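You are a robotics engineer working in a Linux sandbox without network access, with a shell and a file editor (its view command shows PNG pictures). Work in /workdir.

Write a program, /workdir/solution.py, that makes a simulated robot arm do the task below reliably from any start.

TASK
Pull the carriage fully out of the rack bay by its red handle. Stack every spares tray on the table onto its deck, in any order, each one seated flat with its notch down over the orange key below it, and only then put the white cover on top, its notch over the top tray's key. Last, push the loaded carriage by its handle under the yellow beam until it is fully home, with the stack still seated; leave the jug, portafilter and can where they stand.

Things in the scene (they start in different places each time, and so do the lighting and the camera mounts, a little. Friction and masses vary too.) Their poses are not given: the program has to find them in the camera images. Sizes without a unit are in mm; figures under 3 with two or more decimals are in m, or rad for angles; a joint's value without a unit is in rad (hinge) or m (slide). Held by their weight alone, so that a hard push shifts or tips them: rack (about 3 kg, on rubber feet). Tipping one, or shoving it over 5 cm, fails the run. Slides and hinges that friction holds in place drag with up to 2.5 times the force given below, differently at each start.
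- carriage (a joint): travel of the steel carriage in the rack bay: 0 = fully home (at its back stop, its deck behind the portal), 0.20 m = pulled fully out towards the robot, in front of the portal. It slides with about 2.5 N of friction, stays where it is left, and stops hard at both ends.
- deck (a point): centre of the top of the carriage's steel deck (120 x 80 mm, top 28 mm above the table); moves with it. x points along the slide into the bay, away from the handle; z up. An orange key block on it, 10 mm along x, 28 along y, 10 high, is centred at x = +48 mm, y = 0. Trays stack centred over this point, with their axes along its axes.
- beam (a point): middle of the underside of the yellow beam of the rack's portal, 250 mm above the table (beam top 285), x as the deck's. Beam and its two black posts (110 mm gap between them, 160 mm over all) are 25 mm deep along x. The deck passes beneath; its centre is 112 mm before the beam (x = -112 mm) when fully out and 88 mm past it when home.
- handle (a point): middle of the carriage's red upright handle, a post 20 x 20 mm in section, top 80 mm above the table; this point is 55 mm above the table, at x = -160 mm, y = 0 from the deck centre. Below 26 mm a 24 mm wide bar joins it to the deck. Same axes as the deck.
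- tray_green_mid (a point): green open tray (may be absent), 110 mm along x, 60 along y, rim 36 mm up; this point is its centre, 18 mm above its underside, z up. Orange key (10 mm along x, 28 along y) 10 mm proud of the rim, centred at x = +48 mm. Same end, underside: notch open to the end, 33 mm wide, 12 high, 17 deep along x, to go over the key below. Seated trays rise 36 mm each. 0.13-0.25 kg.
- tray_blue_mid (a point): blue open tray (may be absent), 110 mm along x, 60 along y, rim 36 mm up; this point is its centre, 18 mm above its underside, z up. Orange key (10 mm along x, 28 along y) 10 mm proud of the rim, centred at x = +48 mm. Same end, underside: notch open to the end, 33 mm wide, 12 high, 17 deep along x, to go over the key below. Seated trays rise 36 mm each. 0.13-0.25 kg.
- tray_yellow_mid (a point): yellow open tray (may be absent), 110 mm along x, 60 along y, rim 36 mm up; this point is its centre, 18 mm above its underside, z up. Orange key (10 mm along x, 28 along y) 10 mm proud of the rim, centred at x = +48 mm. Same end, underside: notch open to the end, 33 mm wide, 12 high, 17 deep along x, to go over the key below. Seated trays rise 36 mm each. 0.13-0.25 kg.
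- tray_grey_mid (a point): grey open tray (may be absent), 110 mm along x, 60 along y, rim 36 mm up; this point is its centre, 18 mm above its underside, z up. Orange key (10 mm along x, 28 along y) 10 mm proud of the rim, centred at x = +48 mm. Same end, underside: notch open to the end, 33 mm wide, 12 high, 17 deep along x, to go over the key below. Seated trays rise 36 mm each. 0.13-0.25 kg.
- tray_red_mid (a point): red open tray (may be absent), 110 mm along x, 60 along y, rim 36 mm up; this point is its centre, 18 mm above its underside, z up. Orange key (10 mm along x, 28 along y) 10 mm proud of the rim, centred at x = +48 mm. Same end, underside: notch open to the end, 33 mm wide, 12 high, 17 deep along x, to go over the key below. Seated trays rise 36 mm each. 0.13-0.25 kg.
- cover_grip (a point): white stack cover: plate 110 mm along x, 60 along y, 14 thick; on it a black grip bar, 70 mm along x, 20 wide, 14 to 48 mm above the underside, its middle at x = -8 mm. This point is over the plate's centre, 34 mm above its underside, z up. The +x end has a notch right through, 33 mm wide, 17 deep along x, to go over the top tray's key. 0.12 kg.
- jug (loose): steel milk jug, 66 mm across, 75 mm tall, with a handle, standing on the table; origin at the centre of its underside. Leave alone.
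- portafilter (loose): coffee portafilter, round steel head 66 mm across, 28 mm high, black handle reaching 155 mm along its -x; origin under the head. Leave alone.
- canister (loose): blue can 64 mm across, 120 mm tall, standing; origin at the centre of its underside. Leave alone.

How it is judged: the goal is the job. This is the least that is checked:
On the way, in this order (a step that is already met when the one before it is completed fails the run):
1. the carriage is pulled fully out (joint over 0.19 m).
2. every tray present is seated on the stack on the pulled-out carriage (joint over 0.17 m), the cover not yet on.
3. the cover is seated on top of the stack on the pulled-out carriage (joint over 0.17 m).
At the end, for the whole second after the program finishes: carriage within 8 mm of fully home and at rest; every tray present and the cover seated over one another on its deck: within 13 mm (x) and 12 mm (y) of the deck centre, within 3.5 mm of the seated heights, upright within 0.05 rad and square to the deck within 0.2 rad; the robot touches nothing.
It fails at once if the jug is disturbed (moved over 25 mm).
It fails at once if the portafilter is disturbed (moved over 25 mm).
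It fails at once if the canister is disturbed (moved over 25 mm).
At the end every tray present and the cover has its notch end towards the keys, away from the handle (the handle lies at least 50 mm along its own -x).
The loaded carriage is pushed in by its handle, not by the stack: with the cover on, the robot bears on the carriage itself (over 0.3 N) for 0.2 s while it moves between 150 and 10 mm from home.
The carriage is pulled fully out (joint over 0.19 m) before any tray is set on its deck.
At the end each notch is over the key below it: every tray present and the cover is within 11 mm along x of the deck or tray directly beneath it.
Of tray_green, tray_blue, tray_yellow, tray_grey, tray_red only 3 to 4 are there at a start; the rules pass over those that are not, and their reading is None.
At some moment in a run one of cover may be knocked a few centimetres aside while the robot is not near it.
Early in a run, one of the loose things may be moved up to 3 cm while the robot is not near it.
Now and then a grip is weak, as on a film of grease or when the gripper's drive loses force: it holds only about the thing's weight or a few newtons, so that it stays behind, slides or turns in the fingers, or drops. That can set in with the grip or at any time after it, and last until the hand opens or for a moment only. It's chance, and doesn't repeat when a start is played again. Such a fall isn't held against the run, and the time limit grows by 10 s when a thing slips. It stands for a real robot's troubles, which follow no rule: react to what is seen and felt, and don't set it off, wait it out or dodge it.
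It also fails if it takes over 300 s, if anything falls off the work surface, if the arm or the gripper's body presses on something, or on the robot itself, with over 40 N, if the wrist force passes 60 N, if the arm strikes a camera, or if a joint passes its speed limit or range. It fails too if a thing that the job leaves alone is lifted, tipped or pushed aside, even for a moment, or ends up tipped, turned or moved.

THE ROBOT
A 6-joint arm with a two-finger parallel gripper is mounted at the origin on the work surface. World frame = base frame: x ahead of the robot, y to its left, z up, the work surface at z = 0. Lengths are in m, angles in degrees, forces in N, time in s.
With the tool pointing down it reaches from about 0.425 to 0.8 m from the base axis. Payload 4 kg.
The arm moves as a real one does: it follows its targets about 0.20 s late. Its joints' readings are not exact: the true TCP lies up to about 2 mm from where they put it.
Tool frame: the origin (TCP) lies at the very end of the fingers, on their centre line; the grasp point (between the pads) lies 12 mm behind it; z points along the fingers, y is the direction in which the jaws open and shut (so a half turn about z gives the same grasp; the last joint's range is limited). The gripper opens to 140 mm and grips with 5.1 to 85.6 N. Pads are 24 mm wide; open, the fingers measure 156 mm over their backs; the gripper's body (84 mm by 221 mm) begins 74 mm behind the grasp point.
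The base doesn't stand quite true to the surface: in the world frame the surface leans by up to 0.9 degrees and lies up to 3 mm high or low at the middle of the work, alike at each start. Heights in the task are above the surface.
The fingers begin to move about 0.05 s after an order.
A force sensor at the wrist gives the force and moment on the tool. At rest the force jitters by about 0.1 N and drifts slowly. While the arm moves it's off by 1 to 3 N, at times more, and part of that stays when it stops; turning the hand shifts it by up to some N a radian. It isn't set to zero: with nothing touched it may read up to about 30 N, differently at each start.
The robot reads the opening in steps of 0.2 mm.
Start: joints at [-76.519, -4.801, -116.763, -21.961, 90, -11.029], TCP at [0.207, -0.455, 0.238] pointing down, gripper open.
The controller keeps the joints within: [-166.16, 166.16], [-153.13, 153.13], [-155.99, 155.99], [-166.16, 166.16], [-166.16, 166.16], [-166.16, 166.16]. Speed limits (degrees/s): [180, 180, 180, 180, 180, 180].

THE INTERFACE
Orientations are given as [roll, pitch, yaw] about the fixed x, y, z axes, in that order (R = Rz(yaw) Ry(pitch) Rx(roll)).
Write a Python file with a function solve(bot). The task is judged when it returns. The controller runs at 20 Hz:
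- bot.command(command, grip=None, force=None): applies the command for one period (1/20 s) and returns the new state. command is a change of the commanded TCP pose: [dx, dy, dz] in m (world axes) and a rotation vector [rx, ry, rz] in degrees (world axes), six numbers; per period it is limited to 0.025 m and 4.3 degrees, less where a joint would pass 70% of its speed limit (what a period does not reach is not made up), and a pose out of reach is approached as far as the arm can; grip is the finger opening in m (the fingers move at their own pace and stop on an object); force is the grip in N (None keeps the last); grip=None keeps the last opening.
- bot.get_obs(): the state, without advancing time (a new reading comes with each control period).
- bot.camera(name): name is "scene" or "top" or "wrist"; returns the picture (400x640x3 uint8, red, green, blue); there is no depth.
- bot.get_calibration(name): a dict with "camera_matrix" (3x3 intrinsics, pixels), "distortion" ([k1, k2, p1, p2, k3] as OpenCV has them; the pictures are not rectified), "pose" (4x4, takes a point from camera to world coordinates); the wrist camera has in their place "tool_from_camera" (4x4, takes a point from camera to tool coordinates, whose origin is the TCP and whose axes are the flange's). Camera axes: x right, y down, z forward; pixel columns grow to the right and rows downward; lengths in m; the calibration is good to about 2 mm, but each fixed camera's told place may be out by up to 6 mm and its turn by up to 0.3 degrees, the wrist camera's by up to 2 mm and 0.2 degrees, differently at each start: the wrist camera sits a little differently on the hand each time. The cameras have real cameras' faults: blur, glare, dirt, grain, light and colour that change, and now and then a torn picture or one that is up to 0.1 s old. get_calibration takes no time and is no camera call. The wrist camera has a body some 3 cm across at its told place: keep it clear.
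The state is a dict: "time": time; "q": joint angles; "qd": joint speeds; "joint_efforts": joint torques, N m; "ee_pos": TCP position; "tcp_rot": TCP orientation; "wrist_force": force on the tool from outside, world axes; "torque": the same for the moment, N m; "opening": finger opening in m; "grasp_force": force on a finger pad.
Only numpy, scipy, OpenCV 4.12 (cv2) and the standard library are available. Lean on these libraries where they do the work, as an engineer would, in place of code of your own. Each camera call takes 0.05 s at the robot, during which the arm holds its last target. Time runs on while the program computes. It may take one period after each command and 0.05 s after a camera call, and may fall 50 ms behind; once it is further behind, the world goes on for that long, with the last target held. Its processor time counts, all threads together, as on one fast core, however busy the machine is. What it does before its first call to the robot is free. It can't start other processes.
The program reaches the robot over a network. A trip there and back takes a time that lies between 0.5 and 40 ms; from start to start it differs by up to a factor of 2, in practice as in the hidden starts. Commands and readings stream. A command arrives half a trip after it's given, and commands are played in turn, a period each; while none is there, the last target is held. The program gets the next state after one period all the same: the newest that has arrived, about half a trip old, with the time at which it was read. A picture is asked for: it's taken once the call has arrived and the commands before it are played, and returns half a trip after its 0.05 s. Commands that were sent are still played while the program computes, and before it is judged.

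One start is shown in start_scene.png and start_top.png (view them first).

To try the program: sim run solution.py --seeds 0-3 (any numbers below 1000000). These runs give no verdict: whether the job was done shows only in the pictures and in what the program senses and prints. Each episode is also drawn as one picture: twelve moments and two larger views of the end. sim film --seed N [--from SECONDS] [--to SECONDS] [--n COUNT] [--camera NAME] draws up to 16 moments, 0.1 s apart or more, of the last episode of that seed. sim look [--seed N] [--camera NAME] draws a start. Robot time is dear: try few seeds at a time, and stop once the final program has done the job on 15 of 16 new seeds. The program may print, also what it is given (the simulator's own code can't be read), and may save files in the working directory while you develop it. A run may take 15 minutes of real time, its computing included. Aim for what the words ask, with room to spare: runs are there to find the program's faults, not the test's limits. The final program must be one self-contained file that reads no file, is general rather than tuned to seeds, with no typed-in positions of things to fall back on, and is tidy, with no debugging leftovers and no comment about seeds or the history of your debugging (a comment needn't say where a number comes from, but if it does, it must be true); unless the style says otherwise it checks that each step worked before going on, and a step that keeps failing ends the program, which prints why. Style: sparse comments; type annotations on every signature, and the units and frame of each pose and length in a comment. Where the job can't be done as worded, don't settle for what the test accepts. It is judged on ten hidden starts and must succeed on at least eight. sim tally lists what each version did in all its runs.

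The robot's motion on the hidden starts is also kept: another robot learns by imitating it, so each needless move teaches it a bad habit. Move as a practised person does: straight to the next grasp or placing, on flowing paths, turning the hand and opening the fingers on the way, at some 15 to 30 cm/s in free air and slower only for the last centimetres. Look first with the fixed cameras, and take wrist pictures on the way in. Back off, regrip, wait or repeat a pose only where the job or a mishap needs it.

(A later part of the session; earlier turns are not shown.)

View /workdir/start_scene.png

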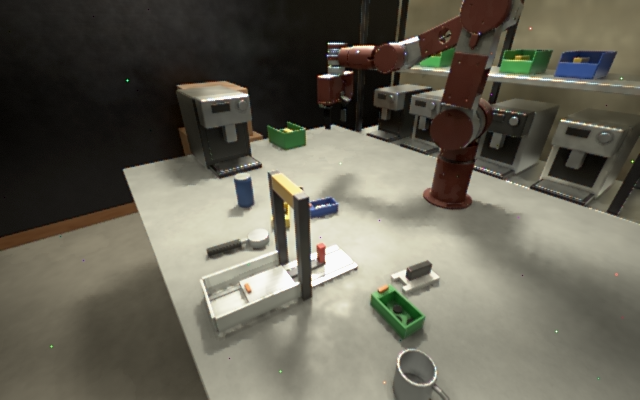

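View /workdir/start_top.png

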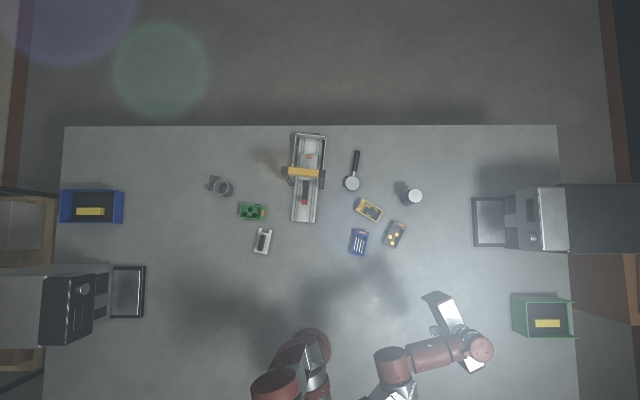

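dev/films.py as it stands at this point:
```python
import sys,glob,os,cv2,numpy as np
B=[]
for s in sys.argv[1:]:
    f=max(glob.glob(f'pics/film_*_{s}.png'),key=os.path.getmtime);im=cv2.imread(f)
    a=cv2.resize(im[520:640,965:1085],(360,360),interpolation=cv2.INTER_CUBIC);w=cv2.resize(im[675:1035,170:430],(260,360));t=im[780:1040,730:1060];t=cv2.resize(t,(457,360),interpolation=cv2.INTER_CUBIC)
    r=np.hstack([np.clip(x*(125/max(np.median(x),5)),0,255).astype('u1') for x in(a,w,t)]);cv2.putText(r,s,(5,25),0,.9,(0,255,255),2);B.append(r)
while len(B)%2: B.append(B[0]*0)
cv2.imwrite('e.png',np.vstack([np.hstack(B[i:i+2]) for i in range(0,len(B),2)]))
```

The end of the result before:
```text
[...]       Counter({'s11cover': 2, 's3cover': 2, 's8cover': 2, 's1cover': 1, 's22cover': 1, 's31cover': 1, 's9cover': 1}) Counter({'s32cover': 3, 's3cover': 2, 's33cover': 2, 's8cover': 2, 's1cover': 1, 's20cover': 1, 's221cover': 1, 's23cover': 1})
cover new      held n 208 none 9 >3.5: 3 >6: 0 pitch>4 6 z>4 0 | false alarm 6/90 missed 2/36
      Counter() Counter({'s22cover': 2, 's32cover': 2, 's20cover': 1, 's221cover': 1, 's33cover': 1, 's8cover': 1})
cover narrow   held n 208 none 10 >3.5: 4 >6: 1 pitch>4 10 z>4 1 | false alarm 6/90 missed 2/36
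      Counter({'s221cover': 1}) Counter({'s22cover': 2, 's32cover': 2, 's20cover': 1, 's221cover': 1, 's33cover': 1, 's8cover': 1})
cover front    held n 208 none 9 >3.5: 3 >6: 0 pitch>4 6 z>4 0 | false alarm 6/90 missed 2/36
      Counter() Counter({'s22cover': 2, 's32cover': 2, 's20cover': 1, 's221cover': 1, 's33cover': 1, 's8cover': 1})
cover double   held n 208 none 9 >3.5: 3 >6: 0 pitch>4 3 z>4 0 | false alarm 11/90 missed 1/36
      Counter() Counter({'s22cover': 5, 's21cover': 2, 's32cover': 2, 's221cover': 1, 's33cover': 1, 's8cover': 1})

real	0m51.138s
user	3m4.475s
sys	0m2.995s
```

```bash
cd /workdir && awk 'length>120' solution.py; md5sum solution.py; sim run solution.py --seeds 228-231 | grep -v "drawn\|printed" | sed 's/peaks (.*limit)//' && python3 dev/films.py 228 229 230 231
```

View /workdir/e.png

```text
e28ae0eee4def02933c19dfc72df9a31  solution.py
seed 228: ran (44.85 s, 0.82 s of it while the program computed)
  : {'wrist_N': 17.57, 'joint_speed': 0.55}
    done: red, blue, green, grey, cover stacked and the carriage home
seed 229: ran (39.63 s, 1.21 s of it while the program computed)
  : {'wrist_N': 28.27, 'joint_speed': 0.41}
    done: yellow, red, green, cover stacked and the carriage home
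seed 230: ran (44.43 s, 0.78 s of it while the program computed)
  : {'wrist_N': 15.79, 'joint_speed': 0.44}
    done: red, green, yellow, grey, cover stacked and the carriage home
seed 231: ran (37.46 s, 1.13 s of it while the program computed)
  : {'wrist_N': 14.37, 'joint_speed': 0.56}
    done: grey, red, blue, cover stacked and the carriage home
4 run
```

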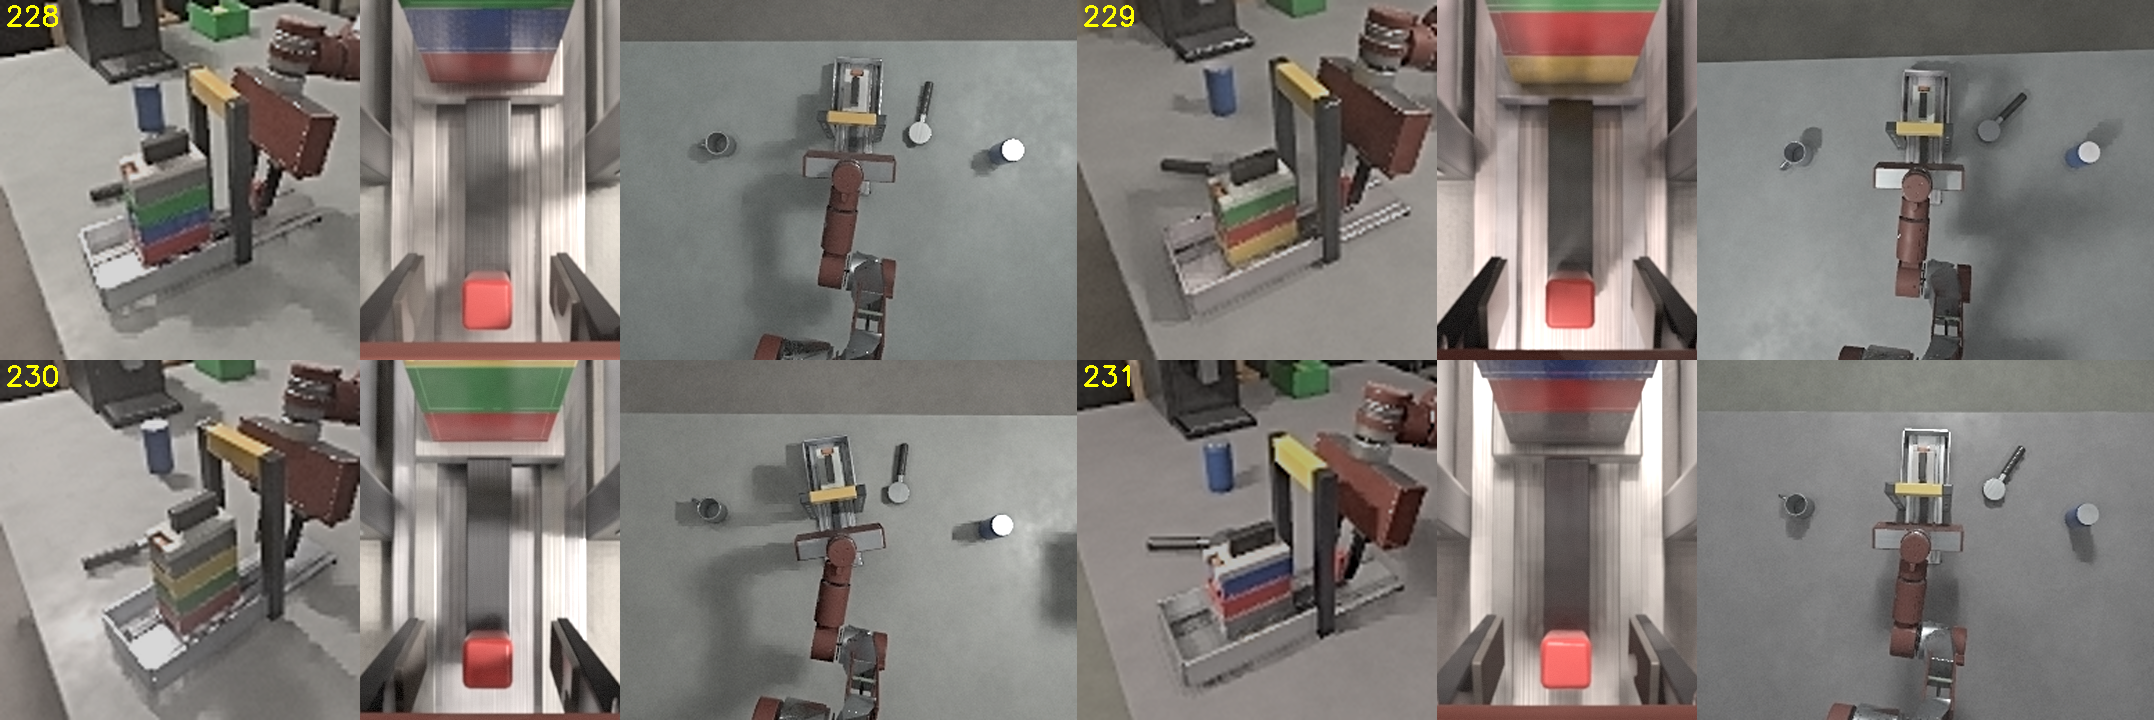

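```bash
cd /workdir && sim film --seed 231 --from 24.5 --to 33.5 --n 16 --camera wrist; sim film --seed 231 --from 37.3 --to 37.4 --n 1 --camera wrist; ls -t pics | head -2
```

```text
picture: /workdir/pics/part_11_231.png
picture: /workdir/pics/part_12_231.png
part_12_231.png
part_11_231.png
```

View /workdir/pics/part_11_231.png

View /workdir/pics/part_12_231.png

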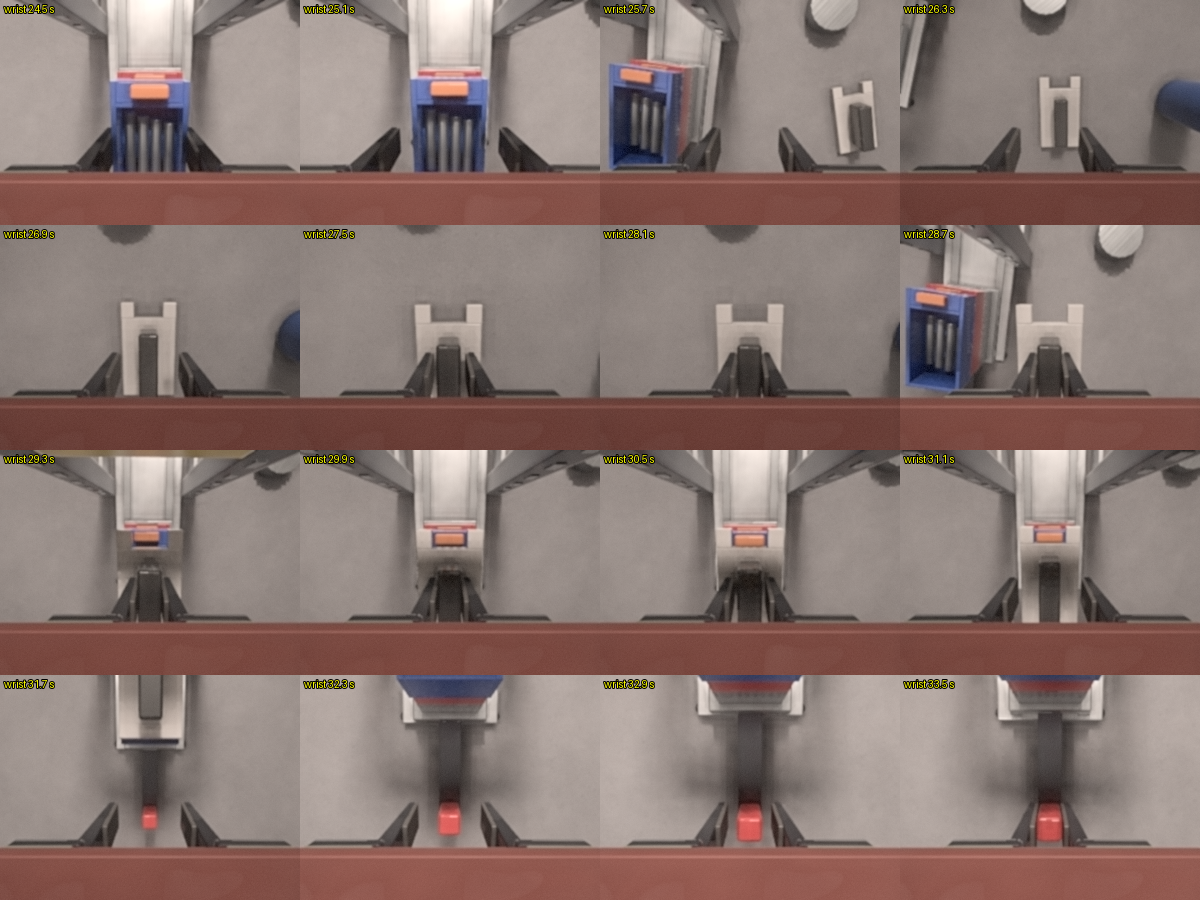

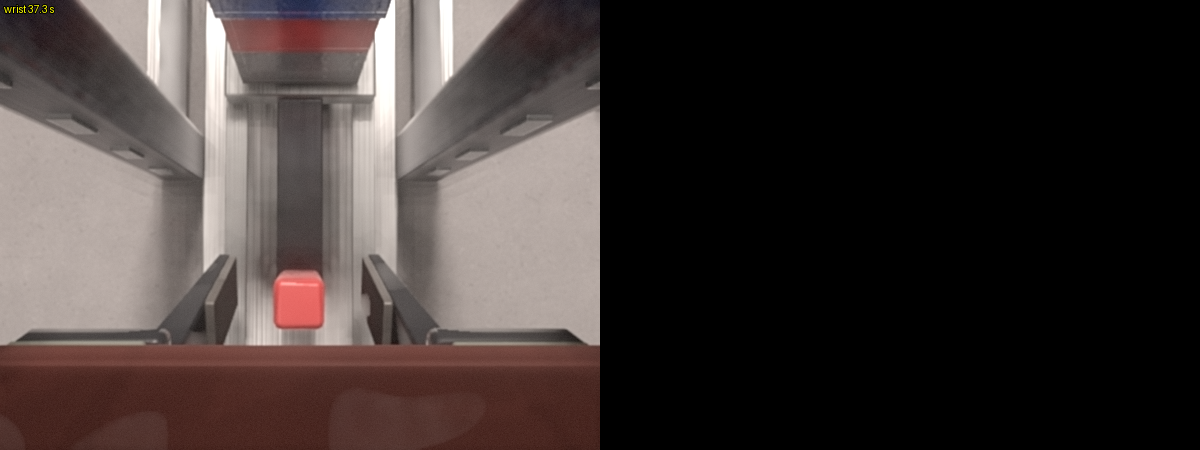

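```bash
cd /workdir && sim run solution.py --seeds 232-235 | grep -v "drawn\|printed" | sed 's/peaks (.*limit)//' && python3 dev/films.py 232 233 234 235
```

View /workdir/e.png

```text
seed 232: ran (39.02 s, 0.98 s of it while the program computed)
  : {'wrist_N': 15.34, 'joint_speed': 0.4}
    the grip on the grey tray is not sound
    done: yellow, grey, red, cover stacked and the carriage home
seed 233: ran (40.33 s, 0.9 s of it while the program computed)
  : {'wrist_N': 30.49, 'joint_speed': 0.52}
    done: green, grey, yellow, cover stacked and the carriage home
seed 234: ran (46.13 s, 0.63 s of it while the program computed)
  : {'wrist_N': 17.1, 'joint_speed': 0.53}
    the grip on the blue tray is not sound
    done: yellow, green, red, blue, cover stacked and the carriage home
seed 235: ran (38.59 s, 0.9 s of it while the program computed)
  : {'wrist_N': 29.77, 'joint_speed': 0.56}
    done: red, yellow, green, cover stacked and the carriage home
4 run
```

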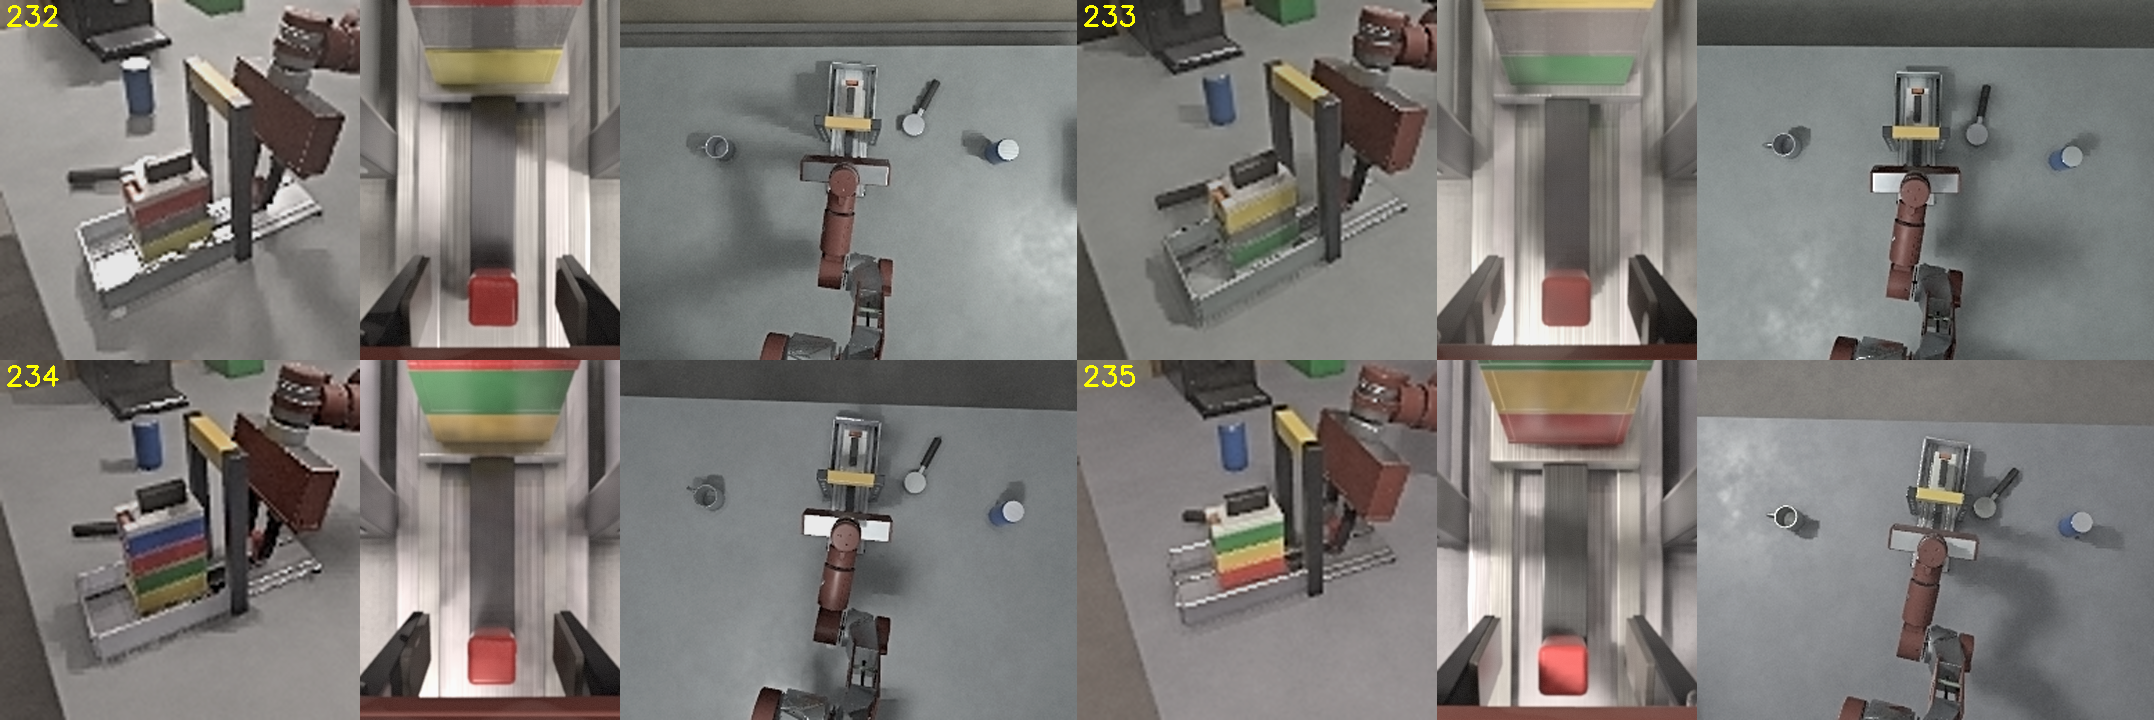

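```bash
cd /workdir && sim run solution.py --seeds 236-239 | grep -v "drawn\|printed" | sed 's/peaks (.*limit)//' && python3 dev/films.py 236 237 238 239
```

View /workdir/e.png

```text
seed 236: ran (43.74 s, 0.62 s of it while the program computed)
  : {'wrist_N': 18.03, 'joint_speed': 0.53}
    done: blue, red, yellow, grey, cover stacked and the carriage home
seed 237: ran (45.66 s, 0.87 s of it while the program computed)
  : {'wrist_N': 26.51, 'joint_speed': 0.53}
    done: grey, blue, red, green, cover stacked and the carriage home
seed 238: ran (45.6 s, 0.71 s of it while the program computed)
  : {'wrist_N': 22.12, 'joint_speed': 0.56}
    done: blue, red, green, grey, cover stacked and the carriage home
seed 239: ran (46.88 s, 1.13 s of it while the program computed)
  : {'wrist_N': 13.9, 'joint_speed': 0.54}
    the grip on the green tray is not sound
    the grey tray sits askew in the fingers
    the grip on the cover is not sound
    done: green, red, grey, cover stacked and the carriage home
4 run
```

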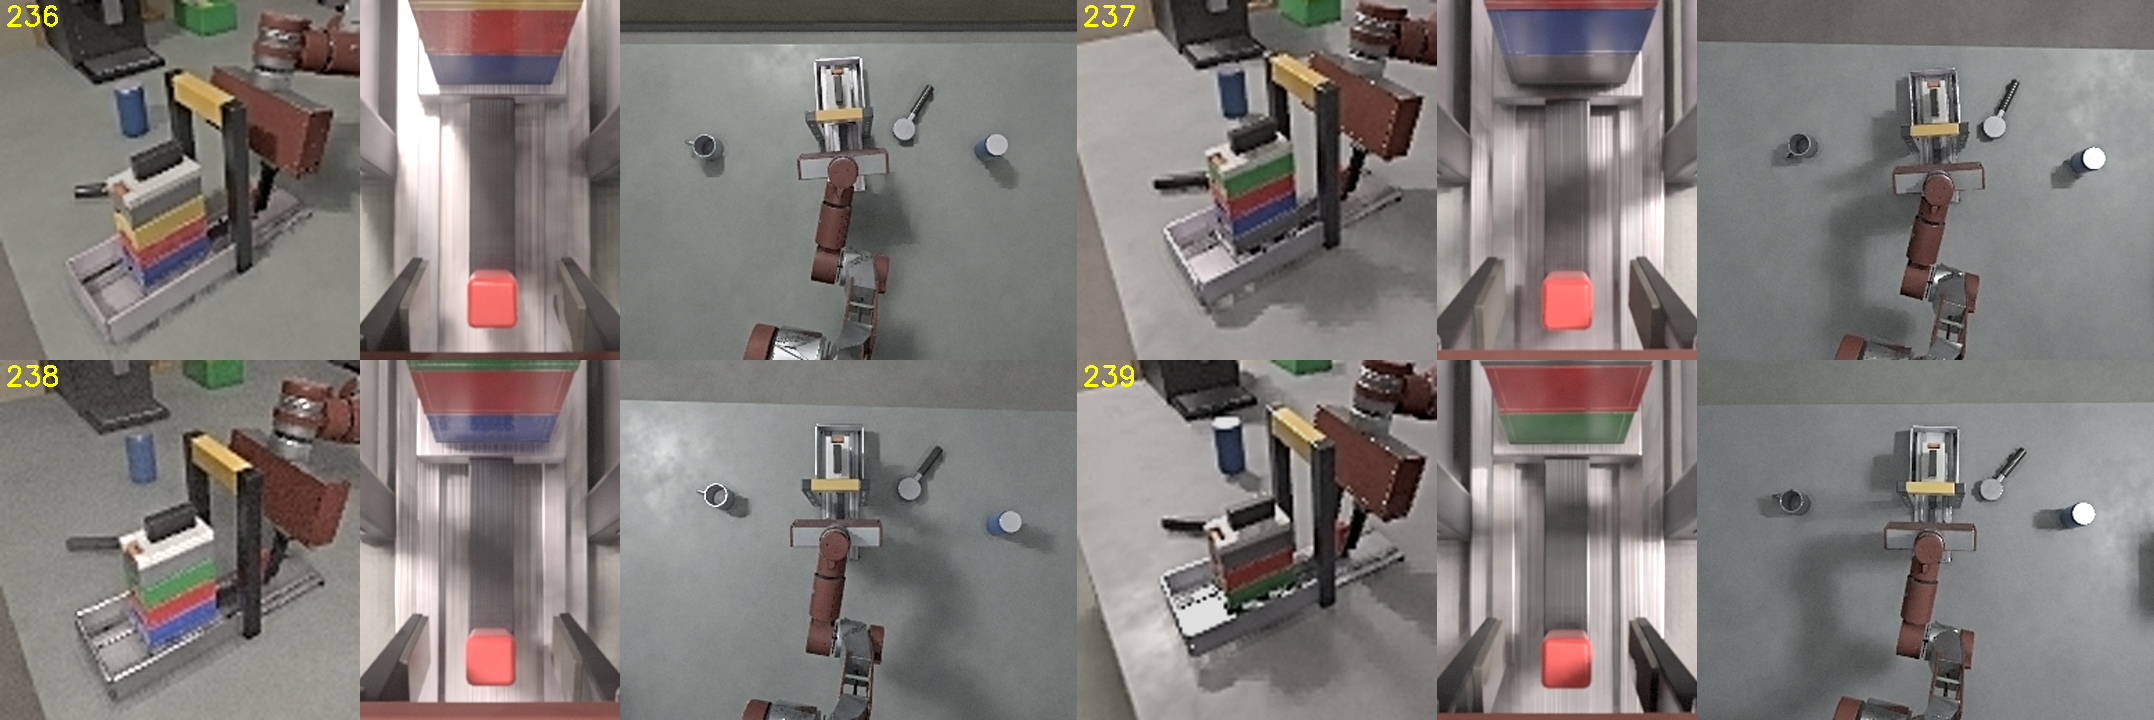

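```bash
cd /workdir && sim film --seed 239 --from 22.5 --to 30 --n 16 --camera wrist; sim run solution.py --seeds 240-243 | grep -v "drawn\|printed" | sed 's/peaks (.*limit)//' && python3 dev/films.py 240 241 242 243
```

View /workdir/e.png

View /workdir/pics/part_13_239.png

```text
picture: /workdir/pics/part_13_239.png
seed 240: ran (39.28 s, 1.13 s of it while the program computed)
  : {'wrist_N': 30.83, 'joint_speed': 0.56}
    done: blue, red, grey, cover stacked and the carriage home
seed 241: ran (80.98 s, 3.07 s of it while the program computed)
  : {'wrist_N': 26.35, 'joint_speed': 0.57}
    the cover is not where it was taken to be
    the cover is not where it was taken to be
    the cover sits askew in the fingers
    the cover is not where it was taken to be
    the cover is not where it was taken to be
    the cover is not where it was taken to be
    done: grey, green, yellow, cover stacked and the carriage home
seed 242: ran (38.23 s, 1.02 s of it while the program computed)
  : {'wrist_N': 15.95, 'joint_speed': 0.4}
    done: green, yellow, grey, cover stacked and the carriage home
seed 243: ran (39.23 s, 0.98 s of it while the program computed)
  : {'wrist_N': 29.55, 'joint_speed': 0.47}
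    done: red, grey, green, cover stacked and the carriage home
4 run
```

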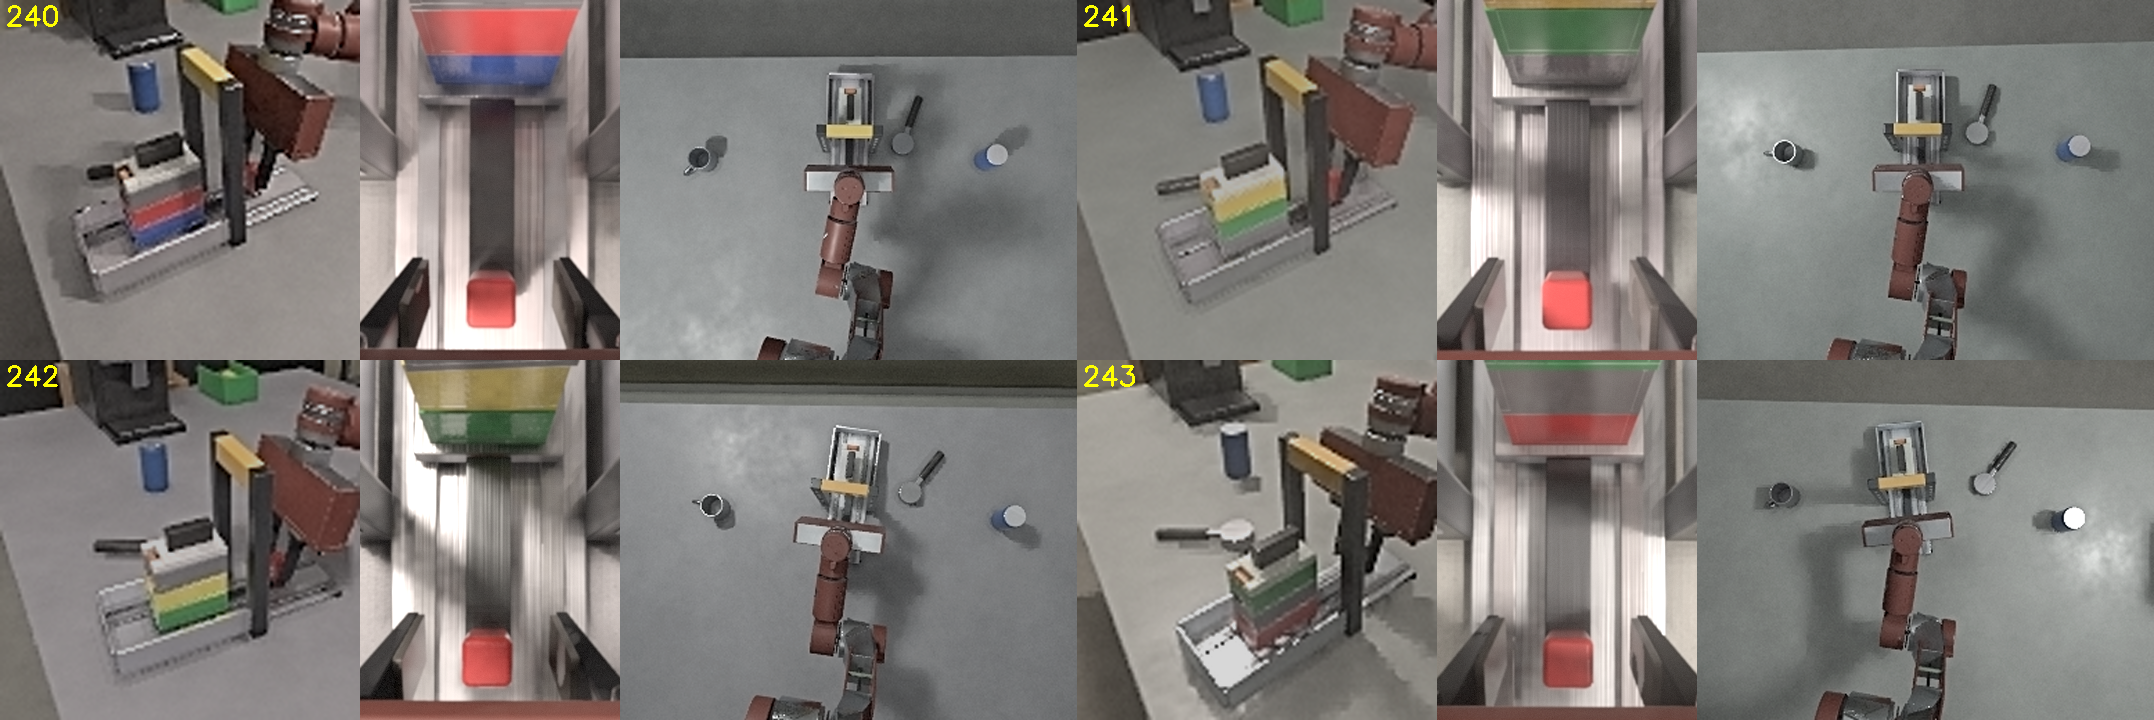

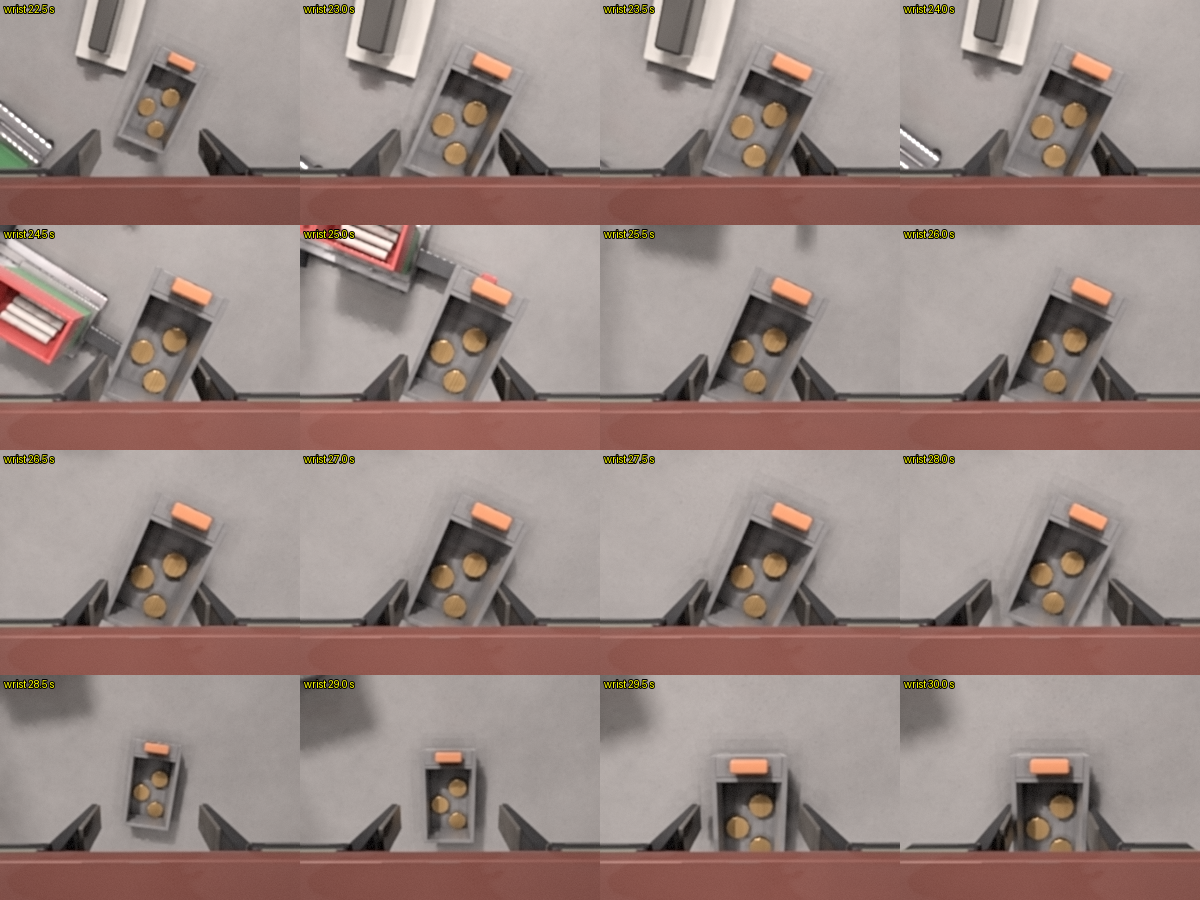

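```bash
cd /workdir && sim film --seed 241 --from 26 --to 48 --n 16 --camera wrist; sim film --seed 241 --from 48 --to 72 --n 16 --camera wrist; sim film --seed 241 --from 0 --to 75 --n 16 --camera top
```

View /workdir/pics/part_14_241.png

View /workdir/pics/part_15_241.png

View /workdir/pics/part_16_241.png

```text
picture: /workdir/pics/part_14_241.png
picture: /workdir/pics/part_15_241.png
picture: /workdir/pics/part_16_241.png
```

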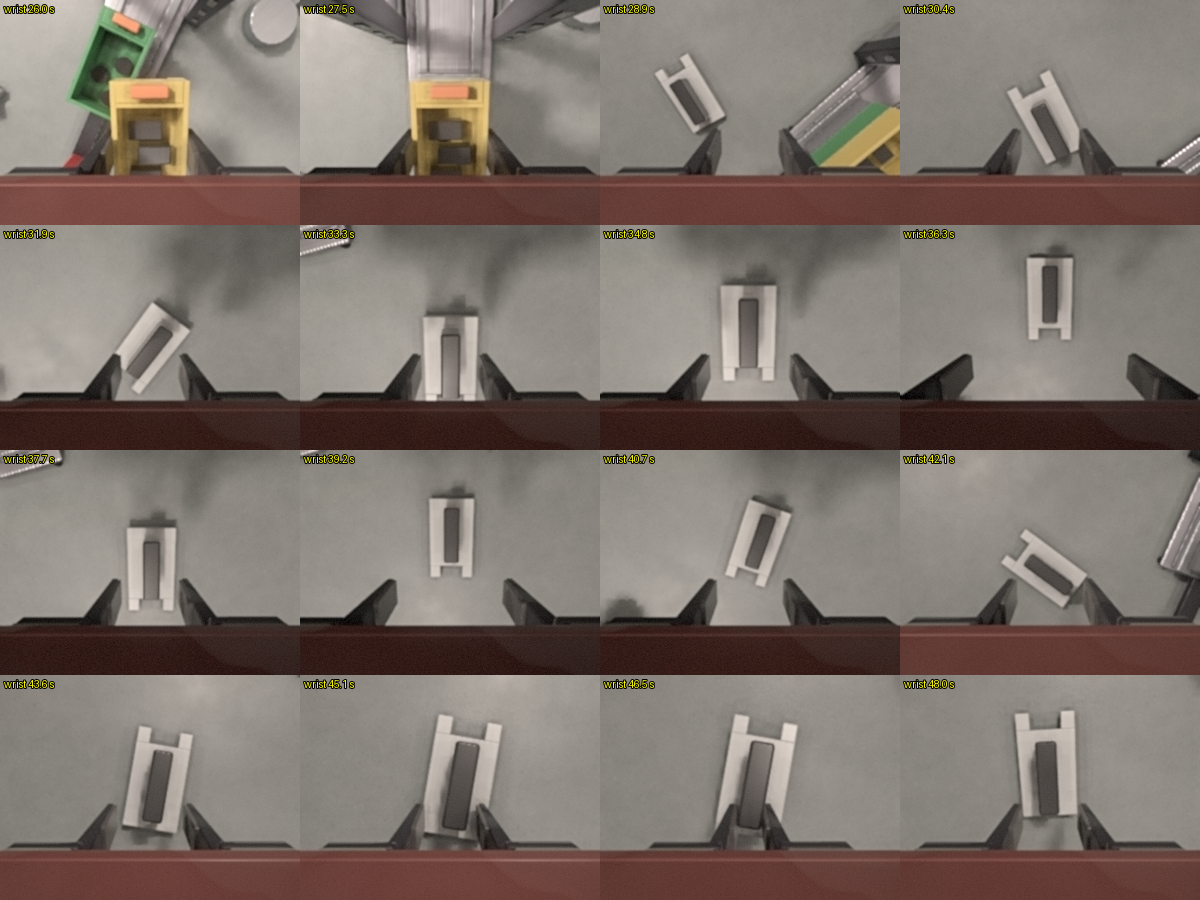

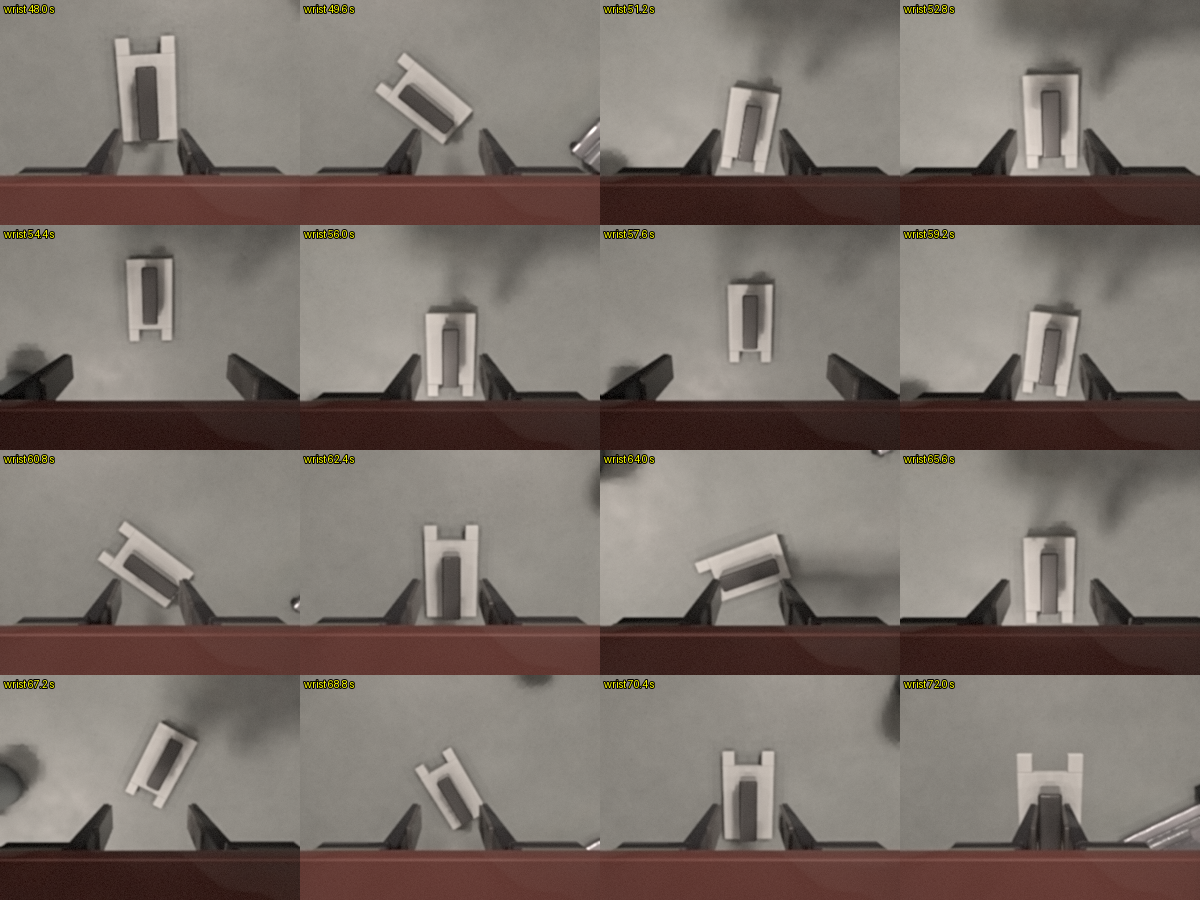

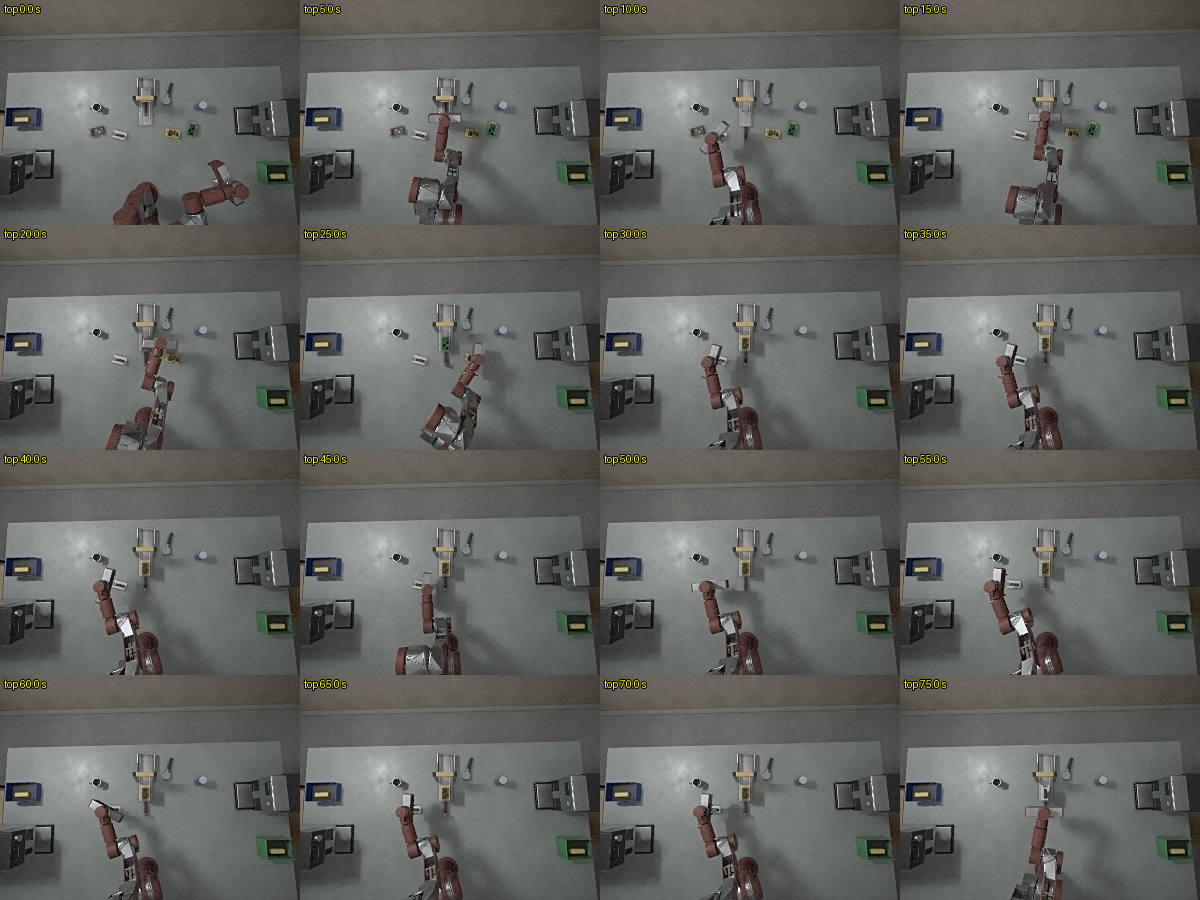

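```bash
cd /workdir && md5sum solution.py && sim tally | tail -25; grep -n -i "seed\|open(\|debug\|TODO" solution.py; python3 -c "
import ast
t=ast.parse(open('solution.py').read())
print([f.name for f in ast.walk(t) if isinstance(f,ast.FunctionDef) and (f.returns is None or any(a.annotation is None and a.arg!='self' for a in f.args.args))])"
```

```text
e28ae0eee4def02933c19dfc72df9a31  solution.py
versions 1-6: 49 runs
version 7, dev/run.py: 4 runs, on seeds 30-33; peak wrist force 32 N, highest fall 0 mm, largest shift of a thing to be left alone 0 mm
version 8, dev/inject.py: 8 runs, on seeds 1,3,20,23; peak wrist force 31 N, highest fall 105 mm, largest shift of a thing to be left alone 0 mm
version 9, solution.py: 8 runs, on seeds 200-207; peak wrist force 25 N, highest fall 0 mm, largest shift of a thing to be left alone 0 mm
version 10, solution.py: 8 runs, on seeds 208-215; peak wrist force 35 N, highest fall 0 mm, largest shift of a thing to be left alone 0 mm
version 11, dev/surv.py: 1 runs, on seeds 211; peak wrist force 0 N, highest fall 0 mm, largest shift of a thing to be left alone 0 mm
version 12, solution.py: 1 runs, on seeds 211; peak wrist force 21 N, highest fall 0 mm, largest shift of a thing to be left alone 0 mm
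version 13, dev/run.py: 4 runs, on seeds 211,221,223,226; peak wrist force 29 N, highest fall 1 mm, largest shift of a thing to be left alone 0 mm
version 14, dev/doubt.py: 2 runs, on seeds 30-31; peak wrist force 19 N, highest fall 0 mm, largest shift of a thing to be left alone 0 mm
version 15, solution.py: 8 runs, on seeds 216-223; peak wrist force 32 N, highest fall 0 mm, largest shift of a thing to be left alone 0 mm
version 16, solution.py: 2 runs, on seeds 221,223; peak wrist force 29 N, highest fall 0 mm, largest shift of a thing to be left alone 0 mm
version 17, solution.py: 4 runs, on seeds 224-227; peak wrist force 26 N, highest fall 1 mm, largest shift of a thing to be left alone 0 mm
version 18, solution.py as it stands: 16 runs, on seeds 228-243; peak wrist force 31 N, highest fall 1 mm, largest shift of a thing to be left alone 0 mm
[]
```

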